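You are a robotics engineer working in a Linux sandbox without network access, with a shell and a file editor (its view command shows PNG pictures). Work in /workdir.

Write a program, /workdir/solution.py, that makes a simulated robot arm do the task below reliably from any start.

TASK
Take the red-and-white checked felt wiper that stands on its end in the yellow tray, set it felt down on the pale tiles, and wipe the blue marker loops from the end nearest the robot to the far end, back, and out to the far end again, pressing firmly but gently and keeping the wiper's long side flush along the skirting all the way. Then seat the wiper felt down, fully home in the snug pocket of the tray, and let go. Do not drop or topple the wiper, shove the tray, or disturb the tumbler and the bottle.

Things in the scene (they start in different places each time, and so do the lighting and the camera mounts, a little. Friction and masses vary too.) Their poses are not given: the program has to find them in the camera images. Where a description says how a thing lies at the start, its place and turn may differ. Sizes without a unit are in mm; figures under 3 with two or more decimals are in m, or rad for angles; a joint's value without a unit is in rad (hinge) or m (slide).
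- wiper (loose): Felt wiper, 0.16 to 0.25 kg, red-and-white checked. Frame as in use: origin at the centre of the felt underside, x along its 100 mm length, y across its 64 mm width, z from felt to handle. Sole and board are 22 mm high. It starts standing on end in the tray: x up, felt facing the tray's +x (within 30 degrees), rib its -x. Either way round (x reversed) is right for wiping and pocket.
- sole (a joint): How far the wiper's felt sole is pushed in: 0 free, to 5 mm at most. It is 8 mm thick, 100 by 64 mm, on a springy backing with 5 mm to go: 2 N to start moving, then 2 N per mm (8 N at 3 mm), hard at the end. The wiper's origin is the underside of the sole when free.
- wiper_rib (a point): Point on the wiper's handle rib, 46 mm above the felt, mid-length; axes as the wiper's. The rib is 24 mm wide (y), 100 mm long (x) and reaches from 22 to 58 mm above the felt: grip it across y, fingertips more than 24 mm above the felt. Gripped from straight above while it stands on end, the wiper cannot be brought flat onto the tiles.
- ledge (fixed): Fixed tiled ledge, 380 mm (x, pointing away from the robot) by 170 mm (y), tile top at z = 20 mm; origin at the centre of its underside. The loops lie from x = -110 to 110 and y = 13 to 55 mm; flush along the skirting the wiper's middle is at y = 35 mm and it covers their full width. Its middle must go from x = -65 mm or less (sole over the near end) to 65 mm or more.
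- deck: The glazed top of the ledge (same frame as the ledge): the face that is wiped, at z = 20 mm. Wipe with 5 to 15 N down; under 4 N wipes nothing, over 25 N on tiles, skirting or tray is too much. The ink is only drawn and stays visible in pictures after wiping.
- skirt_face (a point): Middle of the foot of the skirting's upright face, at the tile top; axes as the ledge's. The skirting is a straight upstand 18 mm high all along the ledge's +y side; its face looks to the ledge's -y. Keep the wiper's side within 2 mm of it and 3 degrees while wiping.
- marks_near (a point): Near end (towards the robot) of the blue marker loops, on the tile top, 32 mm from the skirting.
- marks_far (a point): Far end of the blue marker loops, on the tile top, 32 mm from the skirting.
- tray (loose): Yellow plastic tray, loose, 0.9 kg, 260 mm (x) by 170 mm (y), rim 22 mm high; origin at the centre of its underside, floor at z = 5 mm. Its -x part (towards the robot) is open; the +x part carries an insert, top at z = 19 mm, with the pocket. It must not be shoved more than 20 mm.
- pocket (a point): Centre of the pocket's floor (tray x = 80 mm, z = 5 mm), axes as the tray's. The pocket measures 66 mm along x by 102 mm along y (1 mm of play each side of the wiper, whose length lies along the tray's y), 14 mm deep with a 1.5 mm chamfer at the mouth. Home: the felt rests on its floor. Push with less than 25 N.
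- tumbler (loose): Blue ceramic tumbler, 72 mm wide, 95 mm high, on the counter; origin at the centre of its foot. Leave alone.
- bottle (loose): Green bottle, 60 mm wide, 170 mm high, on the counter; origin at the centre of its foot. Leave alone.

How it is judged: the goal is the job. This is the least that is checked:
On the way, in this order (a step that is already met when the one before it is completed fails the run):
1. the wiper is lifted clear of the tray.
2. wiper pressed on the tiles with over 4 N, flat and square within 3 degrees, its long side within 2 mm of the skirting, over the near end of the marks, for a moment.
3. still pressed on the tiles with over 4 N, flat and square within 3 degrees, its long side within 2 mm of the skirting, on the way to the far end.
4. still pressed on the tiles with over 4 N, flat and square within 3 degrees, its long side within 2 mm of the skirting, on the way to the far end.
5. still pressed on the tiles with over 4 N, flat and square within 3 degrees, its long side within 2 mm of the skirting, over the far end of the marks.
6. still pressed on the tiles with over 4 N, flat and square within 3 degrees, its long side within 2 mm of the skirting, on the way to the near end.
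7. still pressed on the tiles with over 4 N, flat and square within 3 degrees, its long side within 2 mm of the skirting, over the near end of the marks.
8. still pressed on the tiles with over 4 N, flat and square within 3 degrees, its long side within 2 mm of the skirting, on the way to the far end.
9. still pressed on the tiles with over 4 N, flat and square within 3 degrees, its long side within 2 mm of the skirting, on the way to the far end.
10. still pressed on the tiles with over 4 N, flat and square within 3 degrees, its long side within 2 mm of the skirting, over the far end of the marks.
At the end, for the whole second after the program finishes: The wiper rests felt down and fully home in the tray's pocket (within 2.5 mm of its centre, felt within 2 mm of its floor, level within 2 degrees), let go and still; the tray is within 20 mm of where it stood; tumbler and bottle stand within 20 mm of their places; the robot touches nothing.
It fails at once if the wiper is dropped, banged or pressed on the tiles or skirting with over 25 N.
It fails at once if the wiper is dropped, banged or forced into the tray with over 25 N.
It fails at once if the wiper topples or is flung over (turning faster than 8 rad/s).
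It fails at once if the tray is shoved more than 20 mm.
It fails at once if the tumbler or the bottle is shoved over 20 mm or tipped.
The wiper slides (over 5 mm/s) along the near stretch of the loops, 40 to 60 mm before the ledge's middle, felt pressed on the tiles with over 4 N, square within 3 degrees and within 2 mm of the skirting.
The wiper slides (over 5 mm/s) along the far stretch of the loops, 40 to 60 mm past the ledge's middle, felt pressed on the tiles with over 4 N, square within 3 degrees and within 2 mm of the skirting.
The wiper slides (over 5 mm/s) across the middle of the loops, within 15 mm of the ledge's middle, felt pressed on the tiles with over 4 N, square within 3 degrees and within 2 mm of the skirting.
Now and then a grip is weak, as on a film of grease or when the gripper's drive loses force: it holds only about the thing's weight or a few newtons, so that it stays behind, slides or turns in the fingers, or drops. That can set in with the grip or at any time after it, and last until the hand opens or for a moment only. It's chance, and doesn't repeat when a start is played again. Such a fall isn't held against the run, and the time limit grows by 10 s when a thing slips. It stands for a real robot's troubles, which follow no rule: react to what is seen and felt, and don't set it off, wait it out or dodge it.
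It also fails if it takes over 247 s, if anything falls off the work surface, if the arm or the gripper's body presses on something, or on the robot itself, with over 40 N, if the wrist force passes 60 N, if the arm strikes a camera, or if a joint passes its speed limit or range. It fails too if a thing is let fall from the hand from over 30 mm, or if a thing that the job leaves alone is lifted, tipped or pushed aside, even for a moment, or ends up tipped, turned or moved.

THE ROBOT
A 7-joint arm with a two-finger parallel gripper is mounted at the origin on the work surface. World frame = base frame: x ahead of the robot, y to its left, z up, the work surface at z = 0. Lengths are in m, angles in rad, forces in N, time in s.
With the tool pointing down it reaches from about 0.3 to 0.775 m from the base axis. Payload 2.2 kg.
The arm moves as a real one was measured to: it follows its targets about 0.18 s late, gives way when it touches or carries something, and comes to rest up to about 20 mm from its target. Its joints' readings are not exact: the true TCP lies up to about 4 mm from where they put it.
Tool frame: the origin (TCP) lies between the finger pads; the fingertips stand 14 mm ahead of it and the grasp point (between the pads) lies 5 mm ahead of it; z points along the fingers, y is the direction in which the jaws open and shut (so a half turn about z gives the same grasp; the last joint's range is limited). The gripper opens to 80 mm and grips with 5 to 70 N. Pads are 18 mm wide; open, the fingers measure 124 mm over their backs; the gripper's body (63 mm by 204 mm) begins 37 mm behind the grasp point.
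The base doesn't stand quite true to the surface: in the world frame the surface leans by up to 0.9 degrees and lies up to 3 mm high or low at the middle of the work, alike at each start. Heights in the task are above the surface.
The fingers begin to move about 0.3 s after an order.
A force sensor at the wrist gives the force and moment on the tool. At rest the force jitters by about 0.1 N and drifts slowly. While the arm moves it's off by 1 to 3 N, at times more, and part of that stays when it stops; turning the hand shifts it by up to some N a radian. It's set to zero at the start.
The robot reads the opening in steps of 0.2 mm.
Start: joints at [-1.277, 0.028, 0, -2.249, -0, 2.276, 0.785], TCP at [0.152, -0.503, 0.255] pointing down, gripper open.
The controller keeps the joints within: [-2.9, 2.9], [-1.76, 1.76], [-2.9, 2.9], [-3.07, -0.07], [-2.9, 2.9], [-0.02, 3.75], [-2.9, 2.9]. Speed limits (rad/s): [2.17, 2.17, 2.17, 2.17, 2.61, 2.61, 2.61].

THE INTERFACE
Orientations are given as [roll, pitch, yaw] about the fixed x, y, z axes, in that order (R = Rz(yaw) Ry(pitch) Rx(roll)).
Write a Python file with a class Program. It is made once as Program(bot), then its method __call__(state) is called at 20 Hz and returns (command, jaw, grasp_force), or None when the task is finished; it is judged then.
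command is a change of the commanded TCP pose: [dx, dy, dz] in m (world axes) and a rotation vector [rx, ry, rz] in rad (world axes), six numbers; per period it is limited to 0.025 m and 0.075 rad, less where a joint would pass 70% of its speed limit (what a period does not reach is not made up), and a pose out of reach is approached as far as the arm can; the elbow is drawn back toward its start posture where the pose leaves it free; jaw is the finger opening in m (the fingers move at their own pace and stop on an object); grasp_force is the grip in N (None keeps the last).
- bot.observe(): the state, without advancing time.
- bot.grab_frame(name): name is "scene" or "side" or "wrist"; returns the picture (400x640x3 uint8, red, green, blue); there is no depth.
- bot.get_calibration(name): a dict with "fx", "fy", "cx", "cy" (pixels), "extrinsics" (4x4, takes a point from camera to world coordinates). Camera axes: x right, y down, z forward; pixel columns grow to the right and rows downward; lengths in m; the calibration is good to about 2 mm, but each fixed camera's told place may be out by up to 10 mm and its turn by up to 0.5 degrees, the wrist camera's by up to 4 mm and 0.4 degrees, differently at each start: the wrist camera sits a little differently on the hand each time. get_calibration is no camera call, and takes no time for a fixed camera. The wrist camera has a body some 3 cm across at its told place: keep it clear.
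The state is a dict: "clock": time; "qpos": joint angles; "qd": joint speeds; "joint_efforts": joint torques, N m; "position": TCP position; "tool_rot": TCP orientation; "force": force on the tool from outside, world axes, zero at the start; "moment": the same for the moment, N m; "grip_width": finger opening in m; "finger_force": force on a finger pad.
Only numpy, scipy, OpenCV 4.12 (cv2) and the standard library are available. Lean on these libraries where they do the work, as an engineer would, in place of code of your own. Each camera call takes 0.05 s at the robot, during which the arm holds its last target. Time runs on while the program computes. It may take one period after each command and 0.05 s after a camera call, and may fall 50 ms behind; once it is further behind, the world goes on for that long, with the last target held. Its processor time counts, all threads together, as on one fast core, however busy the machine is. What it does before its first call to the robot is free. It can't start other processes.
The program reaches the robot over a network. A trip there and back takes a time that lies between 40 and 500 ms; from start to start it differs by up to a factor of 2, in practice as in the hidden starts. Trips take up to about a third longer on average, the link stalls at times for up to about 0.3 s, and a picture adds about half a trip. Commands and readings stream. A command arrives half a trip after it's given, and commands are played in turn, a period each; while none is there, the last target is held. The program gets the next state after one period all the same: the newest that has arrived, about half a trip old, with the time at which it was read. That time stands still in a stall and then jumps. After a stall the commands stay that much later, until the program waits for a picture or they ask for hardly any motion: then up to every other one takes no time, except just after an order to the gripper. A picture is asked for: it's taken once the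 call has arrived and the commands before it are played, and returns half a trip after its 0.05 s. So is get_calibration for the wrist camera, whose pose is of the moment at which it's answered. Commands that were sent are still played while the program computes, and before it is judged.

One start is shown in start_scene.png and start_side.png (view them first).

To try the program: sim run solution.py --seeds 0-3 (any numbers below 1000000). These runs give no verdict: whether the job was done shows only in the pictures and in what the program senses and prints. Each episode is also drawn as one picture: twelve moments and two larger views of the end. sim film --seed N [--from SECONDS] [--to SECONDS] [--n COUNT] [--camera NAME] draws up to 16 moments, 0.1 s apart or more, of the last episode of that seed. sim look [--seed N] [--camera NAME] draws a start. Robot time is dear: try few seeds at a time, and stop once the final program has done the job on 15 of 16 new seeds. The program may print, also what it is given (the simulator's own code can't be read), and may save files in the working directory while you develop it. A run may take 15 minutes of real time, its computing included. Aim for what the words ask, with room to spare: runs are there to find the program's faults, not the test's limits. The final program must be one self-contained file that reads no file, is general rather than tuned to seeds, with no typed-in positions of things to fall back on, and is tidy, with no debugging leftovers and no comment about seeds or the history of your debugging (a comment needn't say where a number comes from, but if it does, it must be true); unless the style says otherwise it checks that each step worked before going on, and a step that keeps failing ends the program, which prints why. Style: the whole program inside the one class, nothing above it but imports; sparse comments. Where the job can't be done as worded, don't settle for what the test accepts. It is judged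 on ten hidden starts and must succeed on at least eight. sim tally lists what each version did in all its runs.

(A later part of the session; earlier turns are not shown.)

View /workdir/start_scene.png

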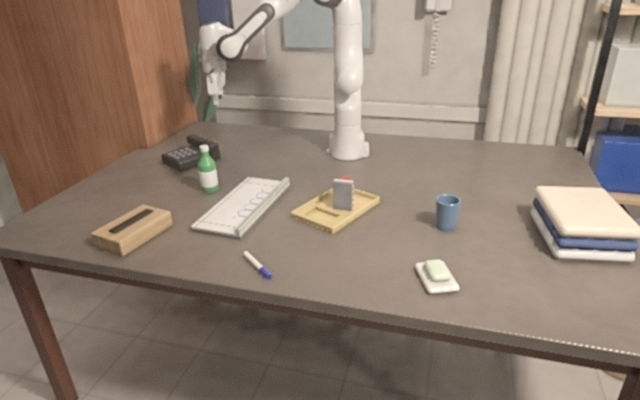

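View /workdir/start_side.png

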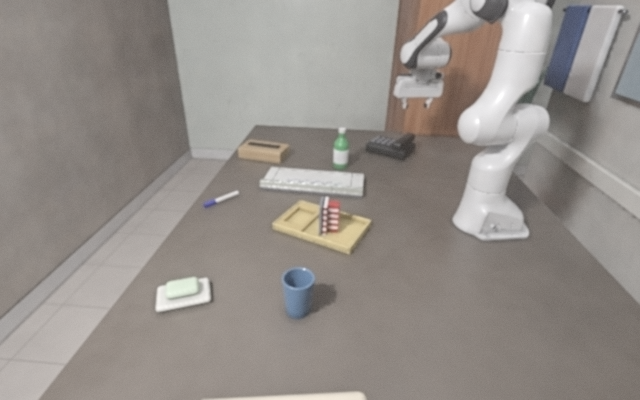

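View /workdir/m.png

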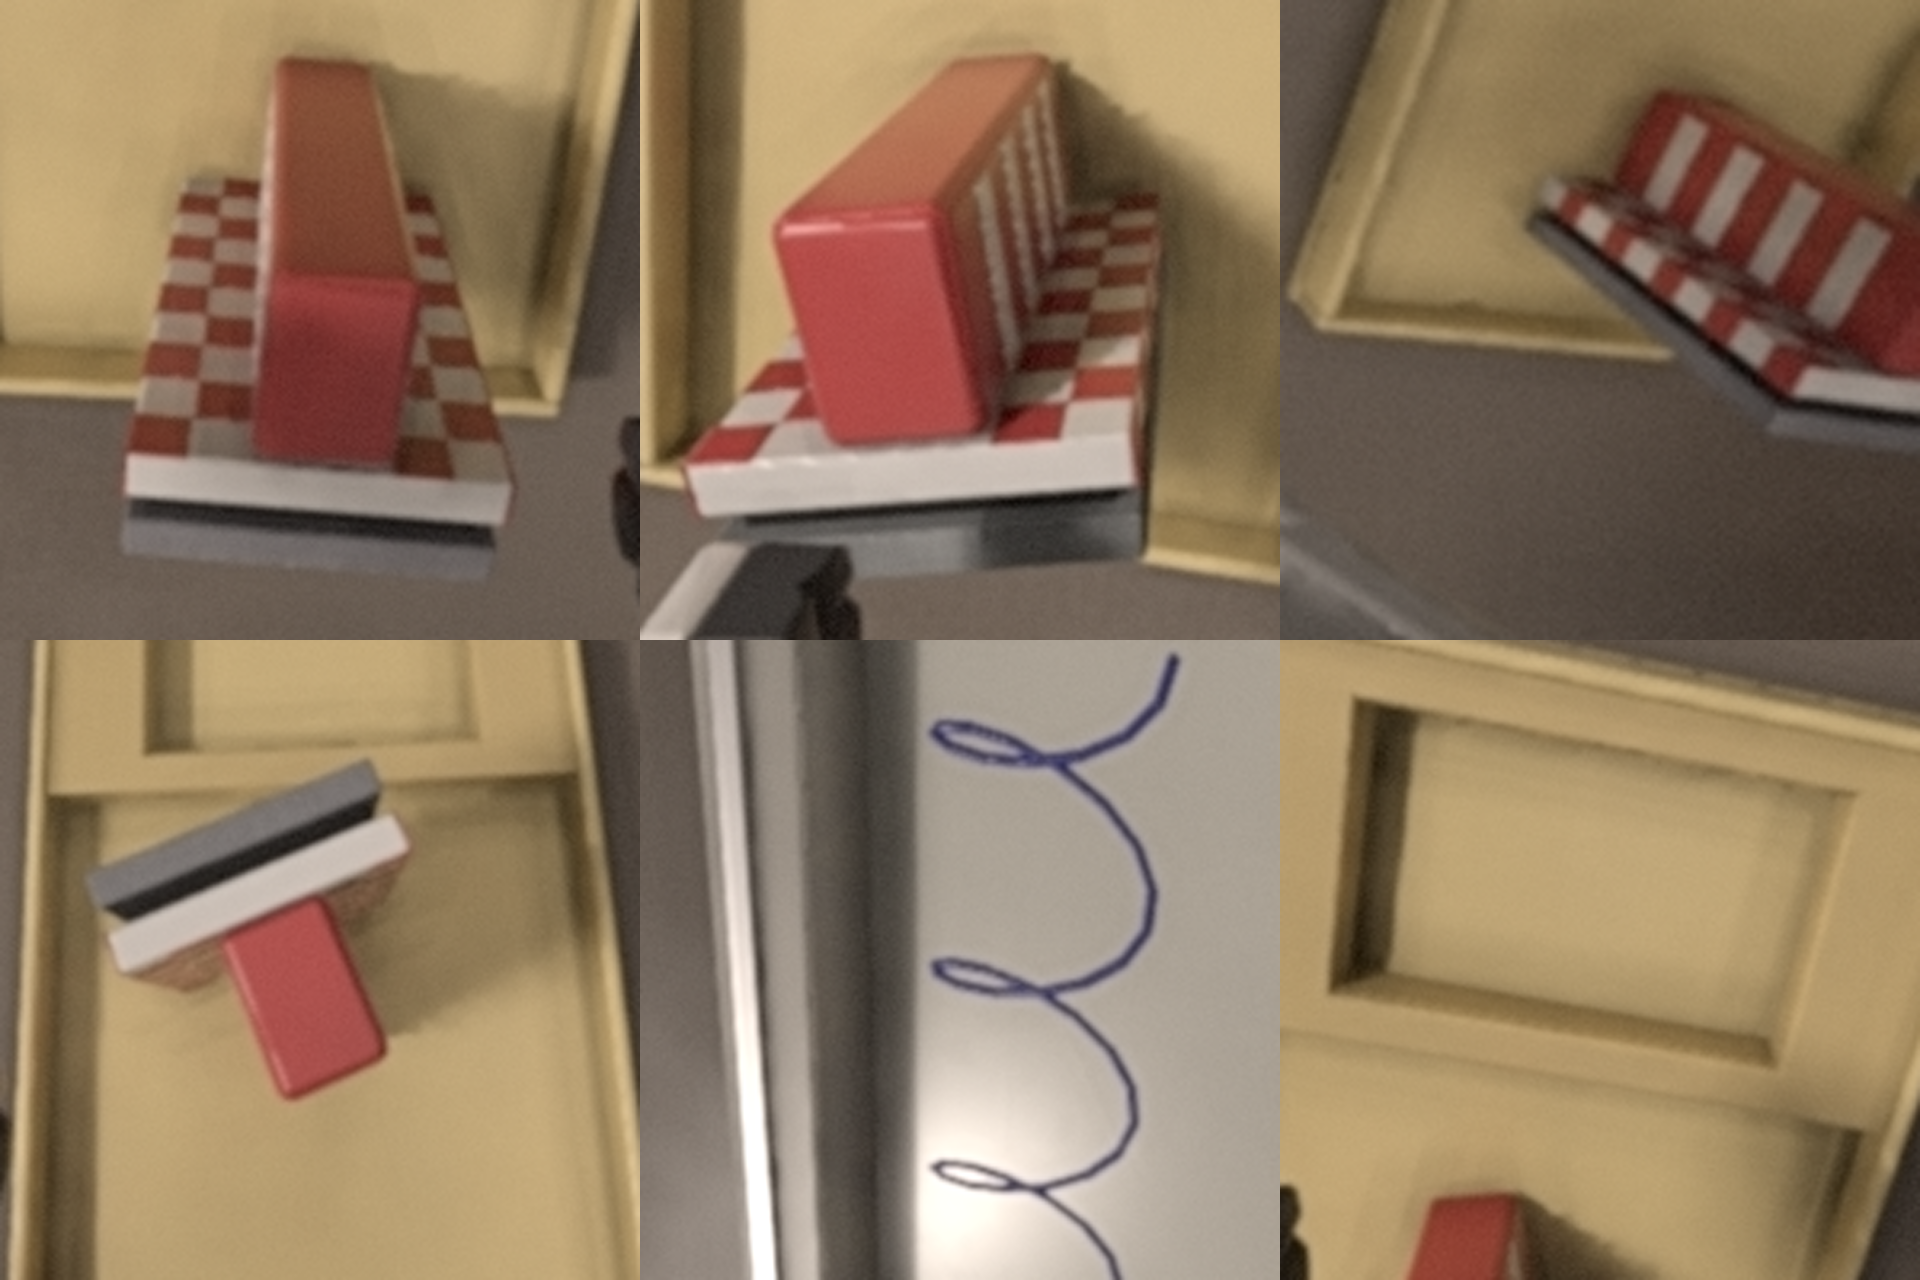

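```bash
cd /workdir; cat > vis.py <<'E'
import itertools
import cv2
import numpy as np
from scipy.spatial.transform import Rotation


class Vis:
    # ---- geometry ----

    @staticmethod
    def frame(pos=(0, 0, 0), rpy=(0, 0, 0)):
        T = np.eye(4)
        T[:3, :3] = Rotation.from_euler('xyz', rpy).as_matrix()
        T[:3, 3] = pos
        return T

    @staticmethod
    def apply(T, points):
        return np.asarray(points) @ T[:3, :3].T + T[:3, 3]

    @staticmethod
    def nudge(T, d):
        """T shifted by d[:3] and turned about its own origin by d[3:], in world axes."""
        out = T.copy()
        out[:3, :3] = cv2.Rodrigues(np.array(d[3:], float))[0] @ T[:3, :3]
        out[:3, 3] += d[:3]
        return out

    @staticmethod
    def gap(A, B):
        """The nudge that takes B to A."""
        return np.r_[A[:3, 3] - B[:3, 3], Rotation.from_matrix(A[:3, :3] @ B[:3, :3].T).as_rotvec()]

    @staticmethod
    def heading(v):
        return np.arctan2(v[1], v[0])

    @staticmethod
    def wrap(angle, period=2 * np.pi):
        return (angle + period / 2) % period - period / 2

    @staticmethod
    def corners(lo, hi):
        return np.array(list(itertools.product(*zip(lo, hi))))

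    # ---- pictures ----

    def project(self, view, points):
        c = (np.asarray(points) - view['pose'][:3, 3]) @ view['pose'][:3, :3]
        return c[..., :2] / np.maximum(c[..., 2:], 1e-3) * view['focal'] + view['centre']

    def unproject(self, view, pixel, z):
        ray = view['pose'][:3, :3] @ np.r_[(pixel - view['centre']) / view['focal'], 1]
        return view['pose'][:3, 3] + ray * (z - view['pose'][2, 3]) / ray[2]

    @staticmethod
    def sample(image, pixels, outside=0.0):
        return cv2.remap(image, np.float32(pixels), None, cv2.INTER_LINEAR, borderValue=(outside,) * 4)

    def colour(self, view, name):
        """How strongly each pixel shows the named colour, from 0 to 1."""
        if name not in view:
            r, g, b = cv2.split(view['rgb'])
            total = r + g + b + 30
            if name == 'red':
                v = (r - g) / (r + g + 20) - .09
                v = v / np.maximum(cv2.dilate(v, np.ones((5, 5))), .11)
            elif name == 'yellow':
                v = ((g - b) / total - .05) / .04 * (r > g) * (r < 1.3 * g)
            elif name == 'green':
                v = ((g - np.maximum(r, b)) / total - .03) / .05
            elif name == 'blue':
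                v = ((b - r) / total - .04) / .06
            else:
                v = np.log(total / np.median(total[200:])) / .6 * ((r - b) / total < .08)
            view[name] = np.clip(v, 0, 1).astype(np.float32)
        return view[name]

    def finger_mask(self, view):
        """1 where the fingers don't hide the scene."""
        mask = np.ones(view['rgb'].shape[:2], np.float32)
        if 'tool' in view:
            half = view['width'] / 2
            for side in (1, -1):
                hull = np.vstack([self.corners((-.011, half - .002, -.01), (.011, half + .016, .015)),
                                  self.corners((-.013, half + .002, -.04), (.013, half + .028, -.01))])
                pixels = self.project(view, self.apply(view['tool'], hull * [1, side, 1]))
                cv2.fillConvexPoly(mask, cv2.convexHull(np.int32(pixels)), 0)
        return mask

    def counter_grid(self, step):
        return np.stack(np.meshgrid(np.arange(.2, .9, step), np.arange(-.7, .7, step)), -1)

    def find_slab(self, views, colour, size):
        """Rough pose of a flat rectangular thing whose x axis points away from the robot."""
        step = .005
        grid = self.counter_grid(step)
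        points = np.dstack([grid, np.full(grid.shape[:2], .015)])
        plan = np.mean([self.sample(self.colour(v, colour), self.project(v, points)) for v in views], 0)
        x, y = np.meshgrid(*[np.arange(-50, 51) * step] * 2)
        best = (-1,)
        for yaw in np.radians(np.arange(-90, 90, 3)):
            out = np.maximum(abs(x * np.cos(yaw) + y * np.sin(yaw)) - size[0] / 2,
                             abs(y * np.cos(yaw) - x * np.sin(yaw)) - size[1] / 2)
            inner, ring = out < 0, (out > .005) & (out < .04)
            score = cv2.filter2D(plan, -1, np.float32(inner / inner.sum() - ring / ring.sum()),
                                 borderType=cv2.BORDER_CONSTANT)
            if score.max() > best[0]:
                best = (score.max(), grid.reshape(-1, 2)[score.argmax()], yaw)
        score, xy, yaw = best
        outward = self.heading(xy)
        return self.frame((*xy, 0), (0, 0, outward + self.wrap(yaw - outward, np.pi))), score

    def find_upright(self, views, colour, heights, radius):
        """Place of the coloured upright thing that all views agree on."""
        step = .004
        grid = self.counter_grid(step)
        scores = []
        for view in views:
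            layers = [self.sample(self.colour(view, colour), self.project(
                view, np.dstack([grid, np.full(grid.shape[:2], z)]))) for z in heights]
            scores.append(cv2.GaussianBlur(np.mean(layers, 0), None, .7 * radius / step))
        score = np.prod(scores, 0) ** (1 / len(views))
        return grid.reshape(-1, 2)[score.argmax()], score.max()

    def fit_edges(self, views, T, edges, reach, spread, hidden=None):
        """Refine T so that the model's edges fall on the pictures'. Returns it and the share that do.

        edges(eye) lists (start, end, outward, kind) in the model's frame; spread is how far T may be off.
        """
        prior, share = T, 0
        for search in reach:
            offsets = np.arange(-search, search + .1, .5)
            found = []
            for view in views:
                clear = self.finger_mask(view)
                if hidden is not None:
                    cv2.fillConvexPoly(clear, cv2.convexHull(np.int32(self.project(view, hidden))), 0)
                clear = cv2.erode(clear, np.ones((7, 7)))
                for a, b, outward, kind in edges(self.apply(np.linalg.inv(T), view['pose'][:3, 3])):
                    a, b = np.array(a), np.array(b)
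                    local = a + np.linspace(.06, .94, int(np.linalg.norm(b - a) / .005))[:, None] * (b - a)
                    uv = self.project(view, self.apply(T, local))
                    along = self.project(view, self.apply(T, local + .01 * (b - a))) - uv
                    normal = along[:, ::-1] * [1, -1] / (np.linalg.norm(along, axis=1, keepdims=True) + 1e-9)
                    out = self.project(view, self.apply(T, local + .001 * np.array(outward))) - uv
                    normal *= np.sign((normal * out).sum(1, keepdims=True))
                    line = uv[:, None] + offsets[:, None] * normal[:, None]
                    rgb = cv2.blur(self.sample(view['rgb'], line), (1, 3))
                    grey = np.log(rgb.mean(2) + 10)
                    if kind == 'yellow':
                        response = -np.gradient(rgb[..., 1] - rgb[..., 2], axis=1) / 100
                    elif kind == 'pale':
                        response = -np.gradient(rgb.mean(2), axis=1) / 300
                    elif kind == 'grout':
                        response = cv2.blur(grey, (13, 1)) - grey
                    else:
                        response = abs(np.gradient(grey, axis=1))
                    response = cv2.GaussianBlur(response, (5, 1), 1)
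                    k = 1 + (response * (1 - .5 * (offsets / search) ** 2))[:, 1:-1].argmax(1)
                    before, peak, after = (response[np.arange(len(k)), k + i] for i in (-1, 0, 1))
                    shift = offsets[k] + .25 * np.clip((after - before) / (2 * peak - before - after + 1e-9), -1, 1)
                    seen = self.sample(clear, line)[:, [0, len(offsets) // 2, -1]].min(1) > .99
                    if seen.any():
                        found.append((view, local[seen], (uv + shift[:, None] * normal)[seen], normal[seen],
                                      np.clip(peak[seen] / .012 - .3, 0, 1)))
            if not found:
                return T, 0
            strength = np.concatenate([f[4] for f in found])

            def misfit(pose):
                return np.concatenate([((self.project(v, self.apply(pose, p)) - uv) * n).sum(1)
                                       for v, p, uv, n, _ in found])
            for _ in range(3):
                r = misfit(T)
                J = np.array([misfit(self.nudge(T, d)) - r for d in np.eye(6) * 1e-5]).T / 1e-5
                weight = .1 * strength / (1 + (r / (.25 * search)) ** 2) ** 2
                T = self.nudge(T, self.solve(J, r, weight, self.gap(T, prior), spread))
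            share = np.mean((abs(misfit(T)) < 1.2) & (strength > .3))
        return T, share

    @staticmethod
    def solve(J, r, weight, drift, spread):
        hold = 1 / np.square(spread)
        return -np.linalg.solve((J.T * weight) @ J + np.diag(hold), (J.T * weight) @ r + hold * drift)

    @staticmethod
    def sides(cx, hx, hy):
        """(start, end, outward) of a rectangle's sides."""
        return [((cx + s * hx, -hy), (cx + s * hx, hy), (s, 0, 0)) for s in (1, -1)] + \
               [((cx - hx, s * hy), (cx + hx, s * hy), (0, s, 0)) for s in (1, -1)]

    def tray_edges(self, eye):
        edges = []
        for a, b, out in self.sides(0, .130, .085):
            z = .0215 if np.dot(eye - (*a, 0), out) < 0 else 0
            edges.append(((*a, z), (*b, z), out, 'yellow'))
        return edges

    def pocket_edges(self, eye):
        return self.tray_edges(eye) + [((*a, .019), (*b, .019), out, 'any')
                                       for a, b, out in self.sides(.08, .0345, .0525)]

    def ledge_edges(self, eye):
        return [((-.19, -.085, .02), (.19, -.085, .02), (0, -1, 0), 'pale')] + \
               [((s * .19, -.085, .02), (s * .19, .06, .02), (s, 0, 0), 'pale') for s in (1, -1)]

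    # ---- the wiper in pictures ----

    def wiper_model(self):
        """Hulls of the board and the rib, each with its colour (1 = red) and its painted patches."""
        def patch(lo, hi):
            return np.unique(self.corners(lo, hi), axis=0)[[0, 1, 3, 2]]
        checks, stripes = [], []
        for i, j in itertools.product(range(10), range(6)):
            x, y = -.05 + i * .01, -.032 + j * .064 / 6
            if (i + j) % 2:
                checks.append((patch((x, y, .022), (x + .01, y + .064 / 6, .022)), (0, 0, 1)))
        for side in (1, -1):
            for x in np.arange(-.04, .05, .02):
                checks.append((patch((x, side * .032, .014), (x + .01, side * .032, .022)), (0, side, 0)))
            for x in np.arange(-.035, .03, .02):
                stripes.append((patch((x, side * .012, .026), (x + .01, side * .012, .054)), (0, side, 0)))
        core = self.corners((-.047, -.009, .025), (.047, .009, .055))
        ball = np.array([d for d in itertools.product((-1, 0, 1), repeat=3) if any(d)])
        rib = (core[:, None] + .003 * ball / np.linalg.norm(ball, axis=1, keepdims=True)).reshape(-1, 3)
        board = self.corners((-.05, -.032, 0), (.05, .032, .022))
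        return [(hull, tone, np.array([p for p, _ in patches]), np.array([n for _, n in patches]))
                for hull, tone, patches in ((board, 0, checks), (rib, 1, stripes))]

    def crop(self, view, centre):
        """A small view of the red in the picture around a point."""
        uv = self.project(view, centre)
        half = min(.085 * view['focal'][0] / np.linalg.norm(centre - view['pose'][:3, 3]), 220)
        scale = 64 / half
        warp = np.c_[np.eye(2) * scale, 63.5 - uv * scale]
        red = cv2.GaussianBlur(self.colour(view, 'red'), None, .4 / scale)
        return {'pose': view['pose'], 'focal': view['focal'] * scale,
                'centre': view['centre'] * scale + warp[:, 2], 'red': cv2.warpAffine(red, warp, (128, 128)),
                'clear': cv2.warpAffine(self.finger_mask(view), warp, (128, 128))}

    def draw_wiper(self, crop, T):
        canvas = np.zeros((512, 512), np.uint8)
        eye = self.apply(np.linalg.inv(T), crop['pose'][:3, 3])

        def pixels(points):
            return np.int32(np.clip(self.project(crop, self.apply(T, points)) * 4 + 1.5, -3000, 3000) * 16)
        for hull, tone, patches, normals in self.model[::1 if eye[2] > .022 else -1]:
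            cv2.fillConvexPoly(canvas, cv2.convexHull(pixels(hull)), 255 * tone, shift=4)
            for quad in pixels(patches[((eye - patches[:, 0]) * normals).sum(1) > 0]):
                cv2.fillConvexPoly(canvas, quad, 255 * (1 - tone), shift=4)
        return np.float32(cv2.resize(canvas, (128, 128), interpolation=cv2.INTER_AREA)) / 255

    def wiper_misfit(self, crops, T, blur):
        stride = max(1, int(blur))
        return np.concatenate([cv2.GaussianBlur((self.draw_wiper(c, T) - c['red']) * c['clear'], None, blur)
                               [::stride, ::stride].ravel() for c in crops])

    def fit_wiper(self, crops, T, blurs, spread):
        """Refine T by drawing the wiper's red parts over the pictures. Returns it and how well they match."""
        middle = self.frame((0, 0, .03))
        back = np.linalg.inv(middle)
        prior = M = T @ middle
        for blur in blurs:
            r = self.wiper_misfit(crops, M @ back, blur)
            steps = np.array([1, 1, 1, 25, 25, 25]) * .0003 * blur
            J = np.array([self.wiper_misfit(crops, self.nudge(M, d) @ back, blur) - r for d in np.diag(steps)]).T
            M = self.nudge(M, self.solve(J / steps, r, 2 / (1 + (r / .4) ** 2), self.gap(M, prior), spread))
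        T = M @ back
        red = sum((cv2.GaussianBlur(c['red'] * c['clear'], None, 1) ** 2).sum() for c in crops)
        return T, 1 - (self.wiper_misfit(crops, T, 1) ** 2).sum() / (red + 50)

    def red_spot(self, view):
        """Middle of the largest red patch in a picture, or None."""
        red = self.colour(view, 'red') * (view['rgb'][..., 0] > 1.7 * view['rgb'][..., 1])
        count, labels = cv2.connectedComponents(cv2.dilate(np.uint8(red > .5), np.ones((9, 9))))
        if count < 2:
            return None
        sizes = np.bincount(labels.ravel(), red.ravel())
        best = 1 + sizes[1:].argmax()
        return np.argwhere(labels == best).mean(0)[::-1] if sizes[best] > 25 else None

    def search_wiper(self, view):
        """The wiper's pose from one wrist picture, whichever way it lies, and how well that matches."""
        spot = self.red_spot(view)
        if spot is None:
            return None, 0
        crops = [self.crop(view, self.unproject(view, spot, .06))]
        guesses = []
        for roll, pitch, height in ((0, -np.pi / 2, .06), (0, 0, .042), (np.radians(119), 0, .035)):
            lying = []
            for yaw in np.radians(np.arange(0, 360 if roll or pitch else 180, 15)):
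                T = self.frame(self.unproject(view, spot, height), (roll, pitch, yaw)) @ self.frame((0, 0, -.03))
                seen, drawn = cv2.moments(crops[0]['red']), cv2.moments(self.draw_wiper(crops[0], T))
                ends = [self.unproject(crops[0], np.array([m['m10'], m['m01']]) / (m['m00'] + 1e-6), height)
                        for m in (seen, drawn)]
                T[:3, 3] += ends[0] - ends[1]
                lying.append(((self.wiper_misfit(crops, T, 2) ** 2).sum(), yaw, T))
            guesses += [self.fit_wiper(crops, T, (4, 3, 2, 2), self.LOOSE) for _, _, T in sorted(lying)[:2]]
        return self.fit_wiper(crops, max(guesses, key=lambda g: g[1])[0], (2, 1.5, 1, 1), self.LOOSE)

    LOOSE = (.03, .03, .02, .1, .1, .3)
E
cat > tv.py <<'E'
from kin import *;import pickle,time
from vis import Vis
V=Vis();V.model=V.wiper_model()
def mk(f):
    n,im,c,s=f;v={'rgb':np.float32(im),'pose':np.array(c['extrinsics']),'focal':np.array([c['fx'],c['fy']]),'centre':np.array([c['cx'],c['cy']])}
    if n=='wrist': v['tool']=V.frame(s['position'],s['tool_rot']);v['width']=s['grip_width']
    return v
def P(T): return np.r_[T[:3,3]*1e3,np.degrees(Rot.from_matrix(T[:3,:3]).as_euler('xyz'))].round(1)
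def PW(T): return np.r_[V.apply(T,[0,0,.03])*1e3].round(1),T[:3,0].round(3),T[:3,2].round(3)
def rect(v,T,o,a,b,na,nb,s=4):
    g=np.array(o)+(np.arange(na*s)[None,:,None]+.5)/s*np.array(a)*1e-3+(np.arange(nb*s)[:,None,None]+.5)/s*np.array(b)*1e-3
    im=V.sample(v['rgb'],V.project(v,V.apply(T,g))).clip(0,255).astype('u1')
    for i in range(0,na,10): im[:8,i*s]=(0,0,255)
    for i in range(0,nb,10): im[i*s,:8]=(0,0,255)
    return im
def tile(ims,n,fn='m.png'):
    H=max(i.shape[0] for i in ims);W=max(i.shape[1] for i in ims);ims=[cv2.copyMakeBorder(i,0,H-i.shape[0]+4,0,W-i.shape[1]+4,0) for i in ims]
    ims+=[ims[0]*0]*(-len(ims)%n);cv2.imwrite(fn,np.vstack([np.hstack(ims[i:i+n]) for i in range(0,len(ims),n)])[...,::-1])
if __name__=='__main__':
  A=[];B=[];C=[]
  for n in (0,1,5,4):
    vs=[mk(f) for f in pickle.load(open(f'd/p{n}.pk','rb'))[1]];t=time.time()
    tr,s1=V.find_slab(vs[:2],'yellow',(.26,.17));le,s2=V.find_slab(vs[:2],'pale',(.38,.17))
    print('##',n,P(tr),s1,P(le),s2,V.find_upright(vs[:2],'green',(.01,.1,.12),.03),V.find_upright(vs[:2],'blue',(.015,.045,.08),.036),time.time()-t)
    tv,lv=((3,4,5,6),(7,8)) if n<2 else ((3,4,5),(6,7))
    sp=(.02,.02,.01,.02,.02,.1)
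    for i in tv:
        t=time.time();T,s=V.fit_edges([vs[i]],tr,V.tray_edges,(24,12,6,3,3),sp);T2,s2=V.fit_edges([vs[i]],T,V.pocket_edges,(3,2),sp);print('tray',P(T),round(s,2),P(T2),round(s2,2),time.time()-t)
        if i==5:A.append(rect(vs[i],T,(0,-.09,.019),(1,0,0),(0,1,0),140,180))
        t=time.time();W,s=V.search_wiper(vs[i]);print('   wiper',*PW(W),round(s,2),round(time.time()-t,2))
        if (n,i) in ((5,4),(4,4)): C+=[rect(vs[i],W,(-.06,-.04,.022),(1,0,0),(0,1,0),120,80)]
        if (n,i) in ((4,4),): C+=[rect(vs[i],W,(-.06,.012,-.01),(1,0,0),(0,0,1),120,80)]
    for i in lv:
        T,s=V.fit_edges([vs[i]],le,V.ledge_edges,(24,12,6,3,3),sp);print('ledge',P(T),s)
        if i==lv[0]:
            B.append(rect(vs[i],T,(-.2,-.1,.02),(1,0,0),(0,1,0),400,200,2))
            if n==5:
                W,s=V.fit_wiper([V.crop(vs[i],V.apply(W,[0,0,.03]))],W,(3,2,1,1,1),V.LOOSE);print(PW(W),s)
                C+=[rect(vs[i],W,(-.06,y,-.01),(1,0,0),(0,0,1),120,80) for y in (-.012,-.032)]
  tile(A,4);tile(B,2,'m2.png');tile(C,3,'m3.png')
E
python3 tv.py
```

View /workdir/m.png

View /workdir/m2.png

View /workdir/m3.png

```text
## 0 [ 515. -225.    0.    0.    0.    0.] 0.4112532 [470. 165.   0.   0.   0. -12.] 0.56546605 (array([ 0.48 , -0.408]), np.float32(0.42750135)) (array([0.388, 0.488]), np.float32(0.17057154)) 1.0177276134490967
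tray [ 513.1 -241.6   -1.4    0.    -0.     1.2] 1.0 [ 513.1 -241.7   -1.5    0.    -0.     1.2] 0.8 0.09738469123840332
   wiper [ 489.  -224.3   47.1] [ 0.025 -0.208  0.978] [-0.941 -0.336 -0.047] 0.97 0.46
tray [ 514.6 -238.3   -2.9    0.     0.     1.5] 1.0 [ 514.3 -238.4   -3.1    0.    -0.1    1.5] 0.81 0.11267566680908203
   wiper [ 501.9 -224.9   60.5] [-0.04  -0.161  0.986] [-0.967 -0.244 -0.079] 0.92 0.45
tray [ 511.9 -236.4   -2.3    0.1   -0.4    1.3] 0.91 [ 512.  -236.4   -2.4    0.3   -0.5    1.2] 0.7 0.1439673900604248
   wiper [ 506.3 -211.2   70. ] [ 0.015 -0.263  0.965] [-0.864 -0.489 -0.119] 0.76 0.66
tray [ 514.7 -232.2   -3.5    0.3   -0.1    2.2] 1.0 [ 514.8 -232.2   -3.7    0.5   -0.1    2.3] 0.75 0.14308857917785645
   wiper [ 495.3 -221.    42.1] [-0.014 -0.144  0.99 ] [-0.919 -0.389 -0.069] 0.96 0.52
ledge [493.2 160.3  -4.7   0.   -0.2 -13. ] 1.0
ledge [471.  169.6  -0.2  -0.   -0.  -12.7] 1.0
## 1 [520. 140.   0.   0.   0.  12.] 0.44837257 [ 565. -270.    0.    0.    0.    9.] 0.65699416 (array([ 0.472, -0.436]), np.float32(0.41648355)) (array([0.512, 0.432]), np.float32(0.35076767)) 0.7872788906097412
tray [508.8 129.4   0.6  -0.1  -0.3  11.4] 1.0 [508.8 129.4   0.7  -0.1  -0.4  11.4] 0.8 0.12160277366638184
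   wiper [469.6 115.5  52.1] [-0.039  0.027  0.999] [-0.862  0.504 -0.048] 0.92 0.55
tray [508.2 133.6   0.   -0.2  -0.4  11.8] 0.96 [508.8 133.7   0.3  -0.4  -0.2  11.9] 0.9 0.08583235740661621
   wiper [456.2 117.5  46.6] [0.102 0.036 0.994] [-0.777  0.627  0.057] 0.91 0.48
tray [507.1 135.4  -0.3   0.   -0.6  11.6] 0.87 [507.2 135.4  -0.4   0.   -0.6  11.6] 0.76 0.1008915901184082
   wiper [492.2 118.7  76.1] [-0.01  -0.045  0.999] [-0.776  0.631  0.02 ] 0.63 0.52
tray [504.1 139.8  -1.2   0.5  -0.4  12.3] 1.0 [504.1 139.8  -1.2   0.7  -0.4  12.3] 0.85 0.100830078125
   wiper [464.4 126.   44.2] [-0.028 -0.085  0.996] [-0.793  0.608  0.029] 0.96 0.44
ledge [ 549.9 -281.8    4.2   -0.1    0.1    8.3] 1.0
ledge [ 555.8 -273.5    3.5    0.     0.1    8.5] 1.0
## 5 [545. -40.   0.   0.   0.  -0.] 0.5544743 [475. 265.   0.   0.   0.  -9.] 0.655798 (array([ 0.588, -0.392]), np.float32(0.447556)) (array([0.54 , 0.448]), np.float32(0.42199075)) 1.2280380725860596
tray [520.3 -67.6  -1.8  -0.2  -0.4  -4.1] 0.9 [520.3 -67.6  -1.8  -0.3  -0.6  -4.1] 0.75 0.17189741134643555
   wiper [454.6 -78.1  53.7] [0.024 0.01  1.   ] [ 0.992 -0.124 -0.022] 0.94 0.49
tray [520.9 -65.   -2.7  -0.   -0.3  -3.9] 0.84 [521.  -65.1  -2.7   0.   -0.3  -3.9] 0.84 0.0866696834564209
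   wiper [453.2 -75.9  51.5] [0.009 0.005 1.   ] [ 0.993 -0.121 -0.008] 0.96 0.53
tray [545.1 -56.5   0.1  -0.   -0.    0.2] 0.1 [545.2 -57.4  -0.   -0.   -0.   -0.2] 0.17 0.10446691513061523
   wiper [469.6 -41.3  57.2] [ 0.862 -0.487 -0.14 ] [-0.506 -0.808 -0.303] 0.58 0.57
ledge [477.3 248.8  -1.2  -0.1  -0.3 -11.9] 1.0
(array([476.7, -29.7,  64.5]), array([ 0.855, -0.498, -0.145]), array([-0.505, -0.735, -0.453])) 0.018990397
ledge [474.5 261.3   0.4  -0.    0.   -8.1] 0.21052631578947367
## 4 [615.  45.   0.   0.   0.  -9.] 0.52230716 [ 515. -290.    0.    0.    0.    0.] 0.6265332 (array([ 0.576, -0.44 ]), np.float32(0.57042325)) (array([0.512, 0.464]), np.float32(0.481149)) 0.7780196666717529
tray [604.3  39.1   1.3   0.   -0.3 -12.4] 0.92 [604.3  39.1   1.3  -0.   -0.4 -12.4] 0.72 0.11690735816955566
   wiper [566.4  53.9  52.9] [0.009 0.006 1.   ] [ 0.997  0.077 -0.01 ] 0.94 0.68
tray [603.6  41.7   0.7  -0.   -0.4 -12.2] 0.88 [604.2  41.6   0.8  -0.2  -0.4 -12.2] 0.82 0.12179446220397949
   wiper [566.1  56.5  54.2] [ 0.006 -0.007  1.   ] [ 0.997  0.077 -0.006] 0.94 0.53
tray [602.6  45.    0.9  -0.   -0.3 -12.4] 0.98 [602.8  44.9   0.8   0.1  -0.3 -12.5] 0.8 0.1134486198425293
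   wiper [558.7  62.7  35.1] [-0.986  0.164  0.034] [0.056 0.128 0.99 ] 0.69 0.59
ledge [ 503.5 -289.8   -1.3   -0.    -0.    -0.2] 1.0
ledge [ 510.3 -286.5    1.3   -0.1    0.1    0.1] 1.0
```

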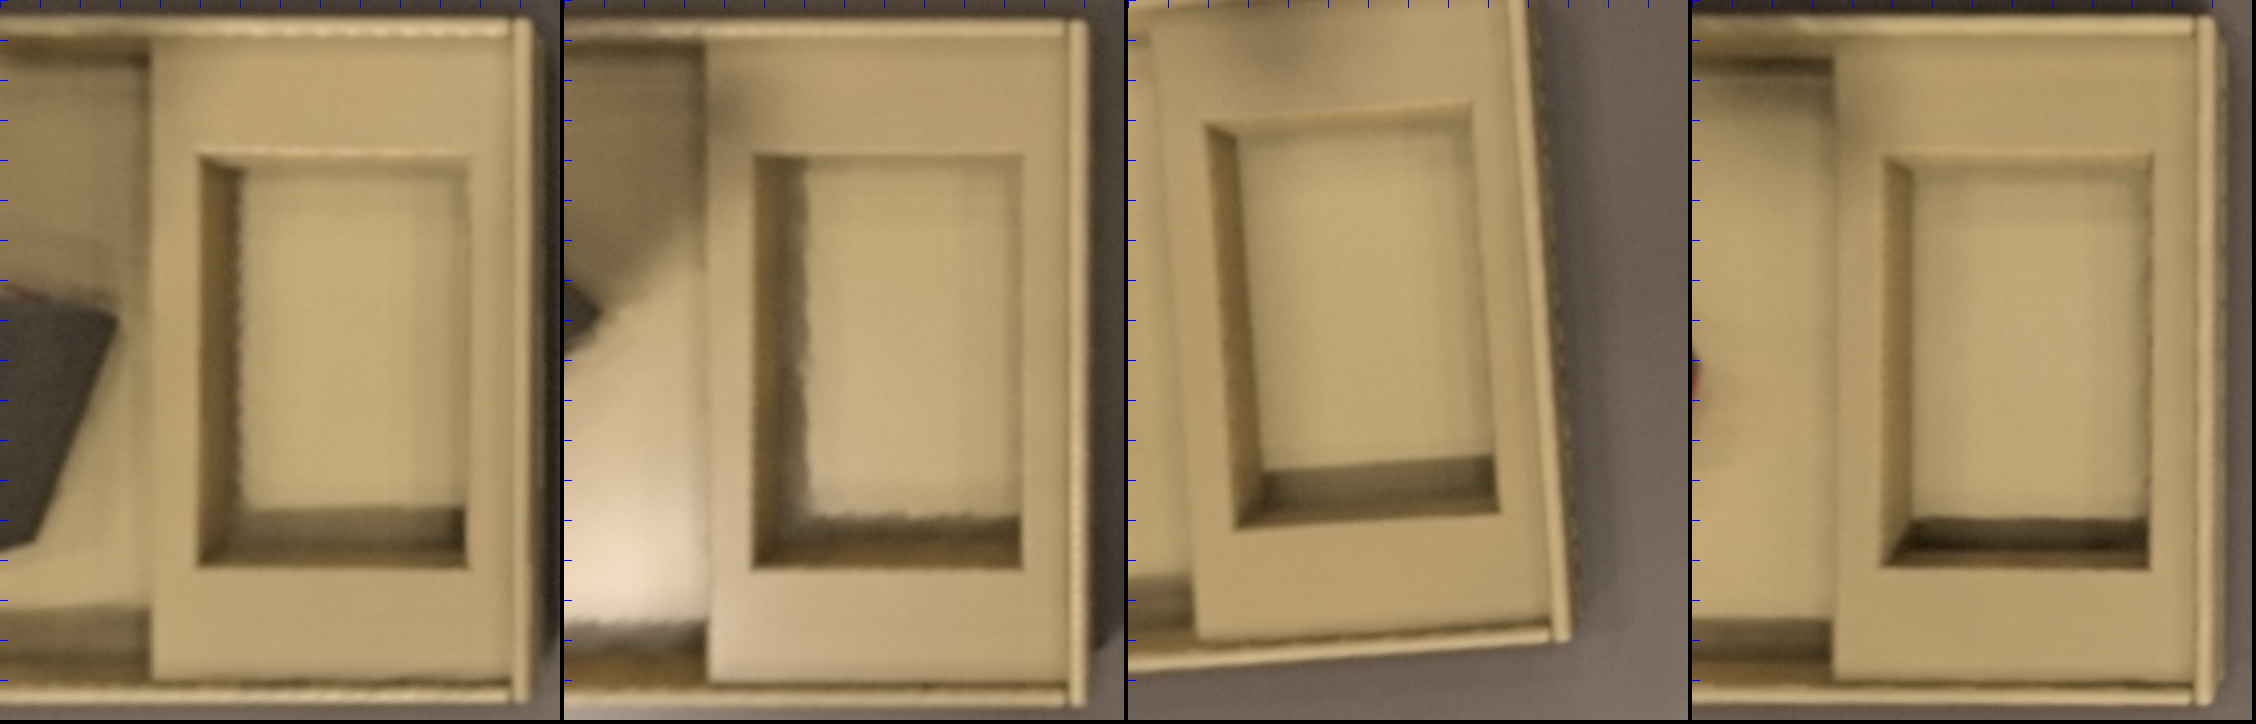

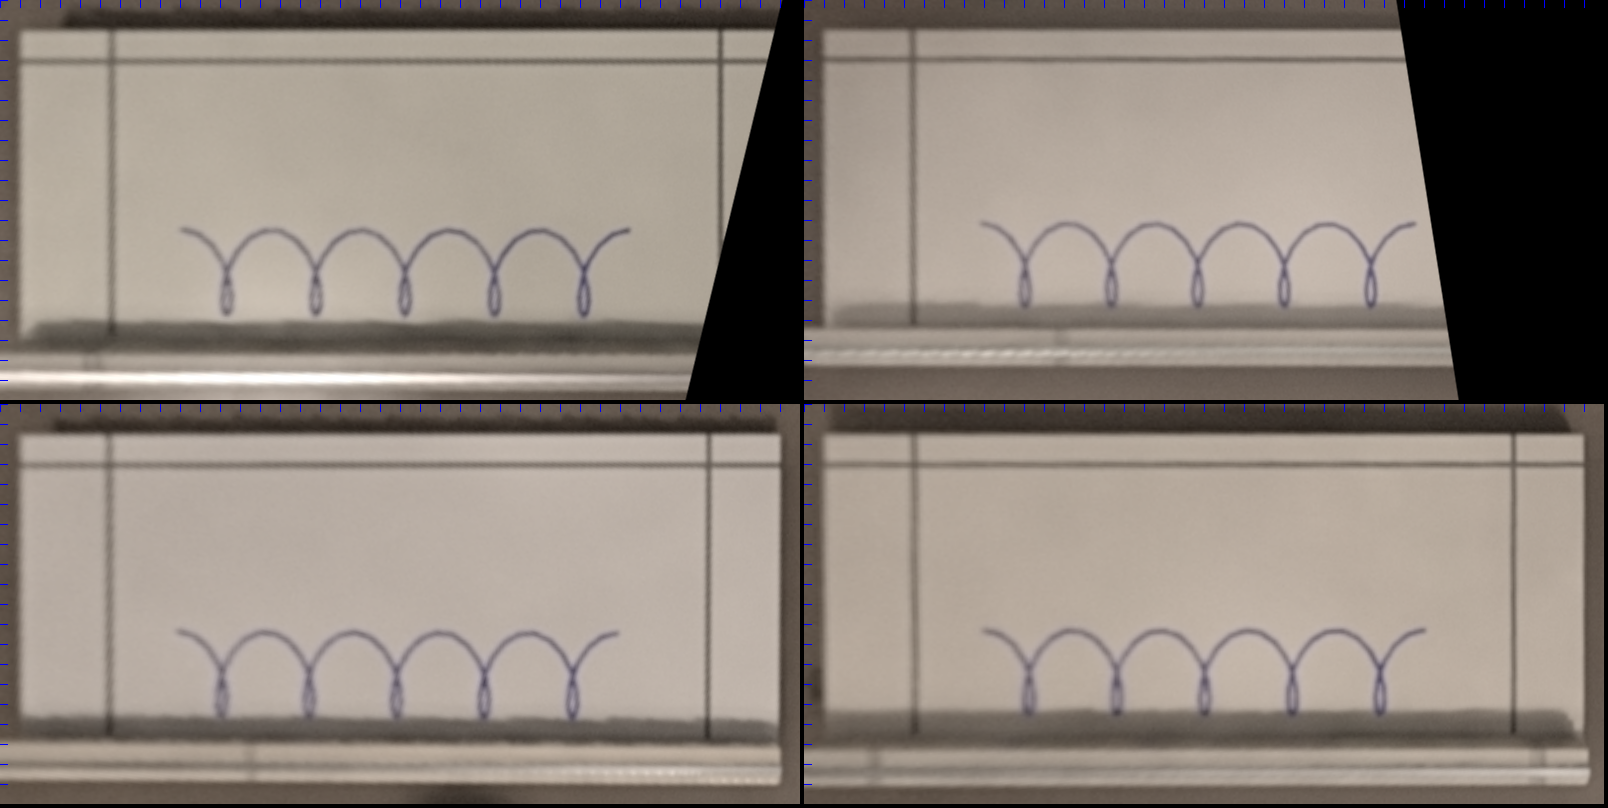

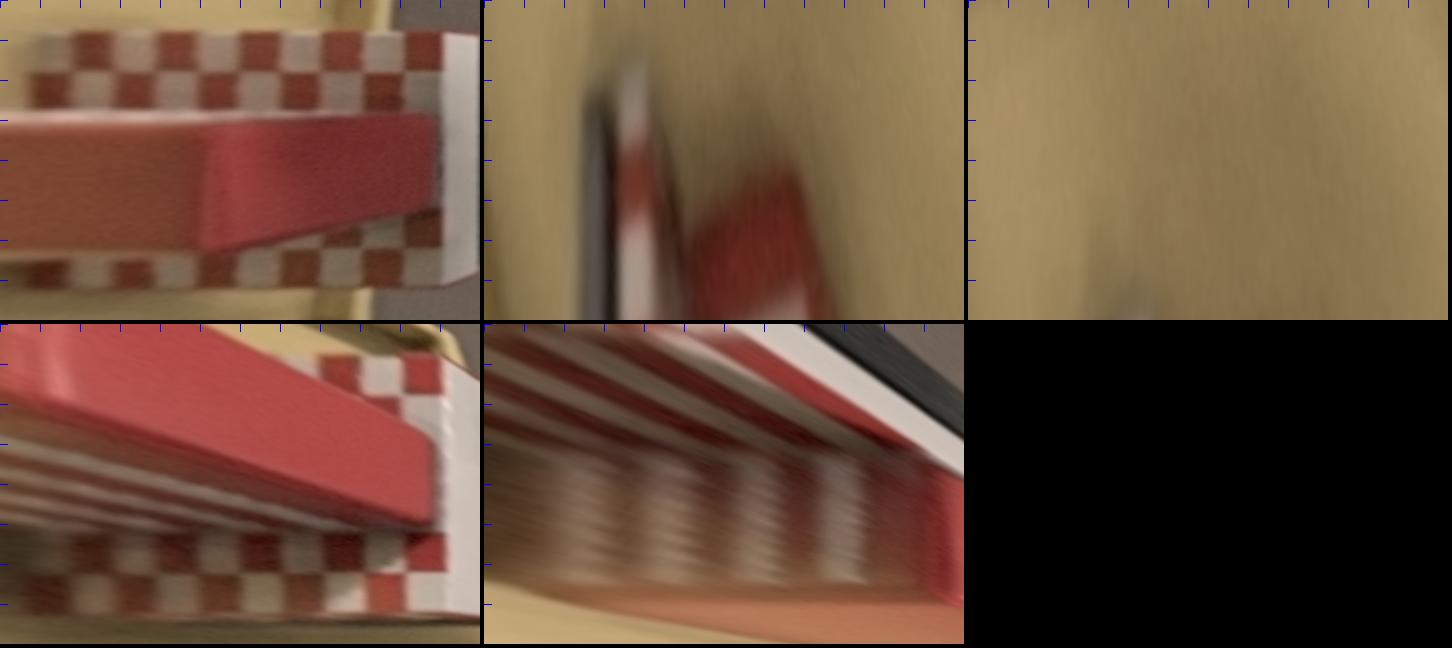

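```bash
cd /workdir; python3 - <<'E'
s=open('vis.py').read()
s=s.replace("""                        response = -np.gradient(rgb[..., 1] - rgb[..., 2], axis=1) / 100
""","""                        response = -np.gradient(rgb[..., 1] - rgb[..., 2], axis=1) / 100
                    elif kind == 'tint':
                        response = -np.gradient((rgb[..., 1] - rgb[..., 2]) / (rgb.mean(2) + 10), axis=1)
""")
s=s.replace("""            z = .0215 if np.dot(eye - (*a, 0), out) < 0 else 0
            edges.append(((*a, z), (*b, z), out, 'yellow'))
""","""            z, kind = (.0215, 'yellow') if np.dot(eye - (*a, 0), out) < .02 else (0, 'tint')
            edges.append(((*a, z), (*b, z), out, kind))
""").replace(".0345, .0525",".0335, .0515")
s=s.replace("""    # ---- the wiper in pictures""","""    def tile_edges(self, eye):
        return self.ledge_edges(eye) + [((-.19, -.069, .02), (.19, -.069, .02), (0, -1, 0), 'grout')] + \\
               [((x, -.085, .02), (x, .05, .02), (1, 0, 0), 'grout') for x in (-.145, .155)]

    # ---- the wiper in pictures""")
s=s.replace("            def misfit(pose):","            self.found = found\n            def misfit(pose):")
open('vis.py','w').write(s)
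E
cat > ba.py <<'E'
from tv import *
from scipy.optimize import least_squares
D=[]
for n in (0,1,5,4):
    fr=pickle.load(open(f'd/p{n}.pk','rb'))[1];vs=[mk(f) for f in fr]
    tr,s1=V.find_slab(vs[:2],'yellow',(.26,.17));le,s2=V.find_slab(vs[:2],'pale',(.38,.17))
    tv,lv=((3,4,5,6),(7,8)) if n<2 else ((3,4,5),(6,7))
    sp=(.03,.03,.01,.02,.02,.1);obs=[]
    for k,(ids,T,e1,e2) in enumerate(((tv,tr,V.tray_edges,V.pocket_edges),(lv,le,V.ledge_edges,V.tile_edges))):
      for i in ids:
        T,s=V.fit_edges([vs[i]],T,e1,(24,12,6,3),sp);T,s=V.fit_edges([vs[i]],T,e2,(6,3,2,2),sp);print(n,k,P(T),round(s,2))
        p,uv,nn,w=[np.concatenate([f[j] for f in V.found]) for j in (1,2,3,4)];m=w>.5
        obs.append((k,vs[i],fr[i][3]['qpos'],p[m],uv[m],nn[m]))
      if k==0: tr=T
      else: le=T
    D.append((tr,le,obs))
pickle.dump(D,open('d/ba.pk','wb'))
def res(x,use):
    g=x[:17]*use;out=[]
    for n,(tr,le,obs) in enumerate(D):
        y=x[17+18*n:35+18*n];Ts=[V.nudge(tr,y[:6]),V.nudge(le,y[6:12])]
        for k,v,q,p,uv,nn in obs:
            X=np.linalg.inv(v['tool'])@v['pose'];C=fk(q+g[10:17])[0]@V.nudge(X,y[12:]+g[:6])
            c=(V.apply(Ts[k],p)-C[:3,3])@C[:3,:3];u=c[:,:2]/c[:,2:];u=u*(1+g[9]*(u**2).sum(1,keepdims=True))
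            out.append(((u*v['focal']*(1+g[8])+v['centre']+g[6:8]*300-uv)*nn).sum(1))
        out.append(y[12:]/np.array([.002]*3+[.004]*3))
    out.append(x[:17]/.05)
    return np.concatenate(out)
for name,ids in (('none',[]),('mount',range(6)),('pp',[6,7]),('intr',[6,7,8,9]),('joints',range(10,17)),('joints+intr',range(6,17)),('all',range(17))):
    use=np.zeros(17);use[list(ids)]=1
    r=least_squares(res,np.zeros(17+18*4),args=(use,),loss='soft_l1',f_scale=.5,max_nfev=15,x_scale=.01)
    print(name,round(r.cost,1),np.median(abs(r.fun)).round(3),(r.x[:17]*1e3).round(1))
    for n in range(4): y=r.x[17+18*n:35+18*n];print('    ',(y[12:]*1e3).round(1),P(V.nudge(D[n][0],y[:6])),P(V.nudge(D[n][1],y[6:12])))
E
python3 ba.py
```

```text
0 0 [ 513.1 -241.7   -1.6    0.     0.     1.2] 0.99
0 0 [ 514.9 -238.3   -2.8   -0.     0.1    1.5] 1.0
0 0 [ 516.  -236.2   -1.7   -0.4    0.1    1.4] 0.85
0 0 [ 514.  -232.2   -3.6    0.    -0.1    2.3] 0.99
0 1 [497.6 159.5  -0.    0.1   0.1 -13. ] 1.0
0 1 [490.4 164.2  -6.1   0.3   0.3 -12.7] 1.0
1 0 [508.8 129.4   0.6  -0.1  -0.3  11.4] 1.0
1 0 [508.  133.5   0.1  -0.3  -0.5  11.8] 0.97
1 0 [508.5 135.6   0.4  -0.4  -0.6  11.7] 0.91
1 0 [503.8 139.7  -1.5   0.5  -0.7  12.3] 0.99
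1 1 [ 547.2 -285.1   -0.1    0.1    0.1    8.2] 1.0
1 1 [ 543.1 -286.4   -8.1    0.6    0.1    8.4] 1.0
5 0 [520.4 -67.6  -1.9  -0.3  -0.5  -4.1] 0.92
5 0 [520.2 -64.9  -2.7  -0.3  -0.6  -3.9] 0.87
5 0 [518.6 -61.5  -2.8  -0.4  -0.5  -4. ] 0.82
5 1 [477.  248.7  -1.   -0.   -0.5 -11.9] 1.0
5 1 [474.5 252.   -0.5   0.1  -0.4 -11.5] 1.0
4 0 [604.4  39.1   1.3  -0.   -0.4 -12.4] 0.9
4 0 [603.4  41.8   0.7  -0.   -0.5 -12.2] 0.89
4 0 [602.1  45.    0.6  -0.2  -0.6 -12.3] 0.86
4 1 [ 503.4 -290.1   -1.6    0.     0.    -0.2] 1.0
4 1 [ 500.8 -289.    -7.3    0.1    0.5   -0. ] 1.0
none 1007.8 0.333 [0. 0. 0. 0. 0. 0. 0. 0. 0. 0. 0. 0. 0. 0. 0. 0. 0.]
     [  0.  -27.7   0.7  25.2  12.3 -27.4] [ 518.8 -206.4   -4.     1.    -0.8    3. ] [500.1 194.1  -1.    2.    0.7 -11.3]
     [  1.2  11.6   8.4  30.1  -5.2 -28.2] [507.4 127.7  -7.3   1.5  -0.6  13.3] [ 546.7 -289.8  -15.2    3.2    0.3    9.8]
     [-21.4  43.2 -39.4  37.2 -11.9 -17.4] [494.7 -99.7  38.2   1.3   0.2  -3. ] [451.3 215.9  41.3   2.    0.3 -10.5]
     [ 29.  -63.5  49.   32.2   0.5 -21.7] [632.4 111.  -47.9   1.3  -0.2 -11. ] [ 533.2 -219.4  -52.3    2.1    0.3    1.1]
mount 1048.6 0.413 [  0.3   0.1   6.2  27.1  -3.8 -20.5  -0.   -0.   -0.    0.    0.   -0.    0.    0.    0.    0.    0. ]
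     [-2.4 -8.6 -5.7 -1.6 16.  -4.7] [ 516.3 -225.3   -4.2    0.9   -0.7    2.9] [498.2 174.9  -1.4   0.9   0.6 -11.5]
     [ 1.1  4.8  2.2  2.3 -0.1 -5.8] [508.  134.4  -7.3   1.3  -0.7  13.2] [ 546.  -284.4  -18.2    1.6    0.4    9.6]
     [ -3.5   3.4  -1.4   9.4 -11.3   0.4] [512.4 -60.7  -5.9   0.8   0.2  -2.8] [467.9 255.1  -3.2   1.5   0.7 -10.4]
     [ 6.5 -1.3  7.4  6.  -4.5  2.6] [607.6  49.6 -10.7   1.6   0.2 -11.1] [ 506.8 -280.6  -16.     1.1    0.3    1. ]
pp 1089.5 0.379 [ 0.   0.   0.   0.   0.   0.  20.8  2.  -0.  -0.   0.  -0.   0.   0.   0.  -0.   0. ]
     [ -6.5  -3.1   0.4   6.   11.6 -28.2] [ 512.1 -230.8   -4.3    0.2   -0.6    2.7] [494.3 169.6  -2.1   0.5   0.4 -11.7]
     [  0.8   1.9   7.6  10.2  -2.1 -29.6] [508.3 137.2  -7.2   0.5  -0.7  13.1] [ 548.1 -281.2  -14.9    1.     0.5    9.4]
     [ -2.9   4.3   1.   16.4 -15.4 -23.7] [513.2 -61.9  -2.5  -0.    0.1  -2.9] [469.1 254.5   1.2   0.5   0.3 -10.6]
     [  2.2  -0.1   3.8  11.1  -2.3 -26.4] [604.7  47.6  -3.    0.2  -0.5 -11.1] [ 504.8 -282.9   -7.8    0.4    0.4    1. ]
intr 1105.8 0.392 [ 0.   0.   0.   0.   0.   0.  20.6  0.9  2.4 -6.8  0.   0.  -0.   0.  -0.   0.  -0. ]
     [ -6.6  -2.8   0.6   6.3  12.  -27.8] [ 511.8 -231.    -4.6    0.2   -0.6    2.7] [494.2 169.2  -2.5   0.4   0.5 -11.7]
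     [  1.1   2.3   7.8  10.5  -1.6 -28.9] [508.5 137.   -7.4   0.5  -0.7  13. ] [ 548.9 -280.6  -13.7    0.9    0.4    9.3]
     [ -2.2   4.    1.1  15.8 -14.8 -21.6] [513.7 -61.6  -2.8  -0.1  -0.   -3.1] [469.6 255.1   1.3   0.4   0.2 -10.7]
     [  2.4   0.3   4.1  11.6  -2.1 -24.3] [604.7  47.5  -3.2   0.2  -0.6 -11.3] [ 504.7 -282.9   -7.9    0.3    0.4    0.9]
joints 333.8 0.267 [  0.    0.    0.    0.    0.    0.    0.    0.    0.    0.  -23.7  -0.8   1.6  -2.6  26.5  -1.6 -41.8]
     [  2.6 -10.7   4.1 -10.    0.6  -7.2] [ 513.3 -236.9   -7.     0.2   -0.2    1.9] [498.1 163.6  -4.7   0.5   0.3 -12.3]
     [ 1.6 -4.2  2.3 -7.8  3.7 -7.3] [510.3 128.3  -2.8   0.4  -0.5  12. ] [ 546.4 -288.    -9.1    0.9    0.     8.6]
     [-1.8 -2.3  2.2  1.8 -4.5 -9. ] [514.2 -69.5  -4.8  -0.1  -0.3  -3.5] [473.3 246.2  -1.2   0.5   0.1 -10.8]
     [  2.7  -6.    3.7  -1.   -2.6 -11. ] [603.3  38.6  -2.8   0.2  -0.3 -11.6] [ 501.3 -289.3   -7.4    0.5    0.2    0.7]
joints+intr 265.6 0.212 [  0.    0.    0.    0.    0.    0.    3.1   0.6   5.4  -2.6 -27.1   3.3   5.9  -2.4  24.8  -0.9 -43.8]
     [  2.2 -13.1   3.   -9.3   1.7  -4.3] [ 512.3 -232.2   -9.4    0.4   -0.2    1.9] [496.9 167.6  -6.4   0.7   0.5 -12.4]
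     [ 1.9  0.9  2.1 -6.6  3.2 -4.8] [509.2 124.8  -5.8   0.3  -0.4  12.1] [ 545.  -291.6  -12.2    1.4   -0.1    8.7]
     [-1.2  2.3  3.2  0.9 -6.3 -8. ] [513.1 -72.9  -8.9   0.2  -0.1  -3.3] [472.3 242.3  -5.    0.8   0.2 -10.7]
     [ 5.1 -4.2  7.1 -1.1 -4.  -7.8] [604.1  38.4  -9.4   0.5   0.  -11.6] [ 502.  -289.   -13.3    1.    -0.     0.7]
all 255.9 0.213 [  2.3  -7.1   5.1  -5.   -0.7 -24.2   5.4  -0.1   5.6  -3.1 -29.6   4.    7.2  -3.2  24.8  -0.6 -24.8]
     [ 0.  -9.8 -1.7 -5.9  3.   0.3] [ 511.9 -230.2  -10.3    0.4   -0.1    1.8] [496.9 169.3  -7.2   0.7   0.5 -12.4]
     [-0.1  2.3 -2.5 -3.2  5.  -0.8] [509.2 128.3  -6.7   0.2  -0.3  12.1] [ 544.6 -288.   -13.2    1.4   -0.1    8.7]
     [-1.8  4.6  1.6  3.7 -5.3 -4.3] [514.1 -70.3 -13.    0.2  -0.1  -3.4] [473.6 244.7  -8.9   0.8   0.2 -10.7]
     [ 3.8 -1.4  4.4  1.7 -2.8 -3.4] [604.6  40.4 -12.6   0.4   0.1 -11.7] [ 502.3 -286.5  -16.4    1.    -0.     0.6]
```

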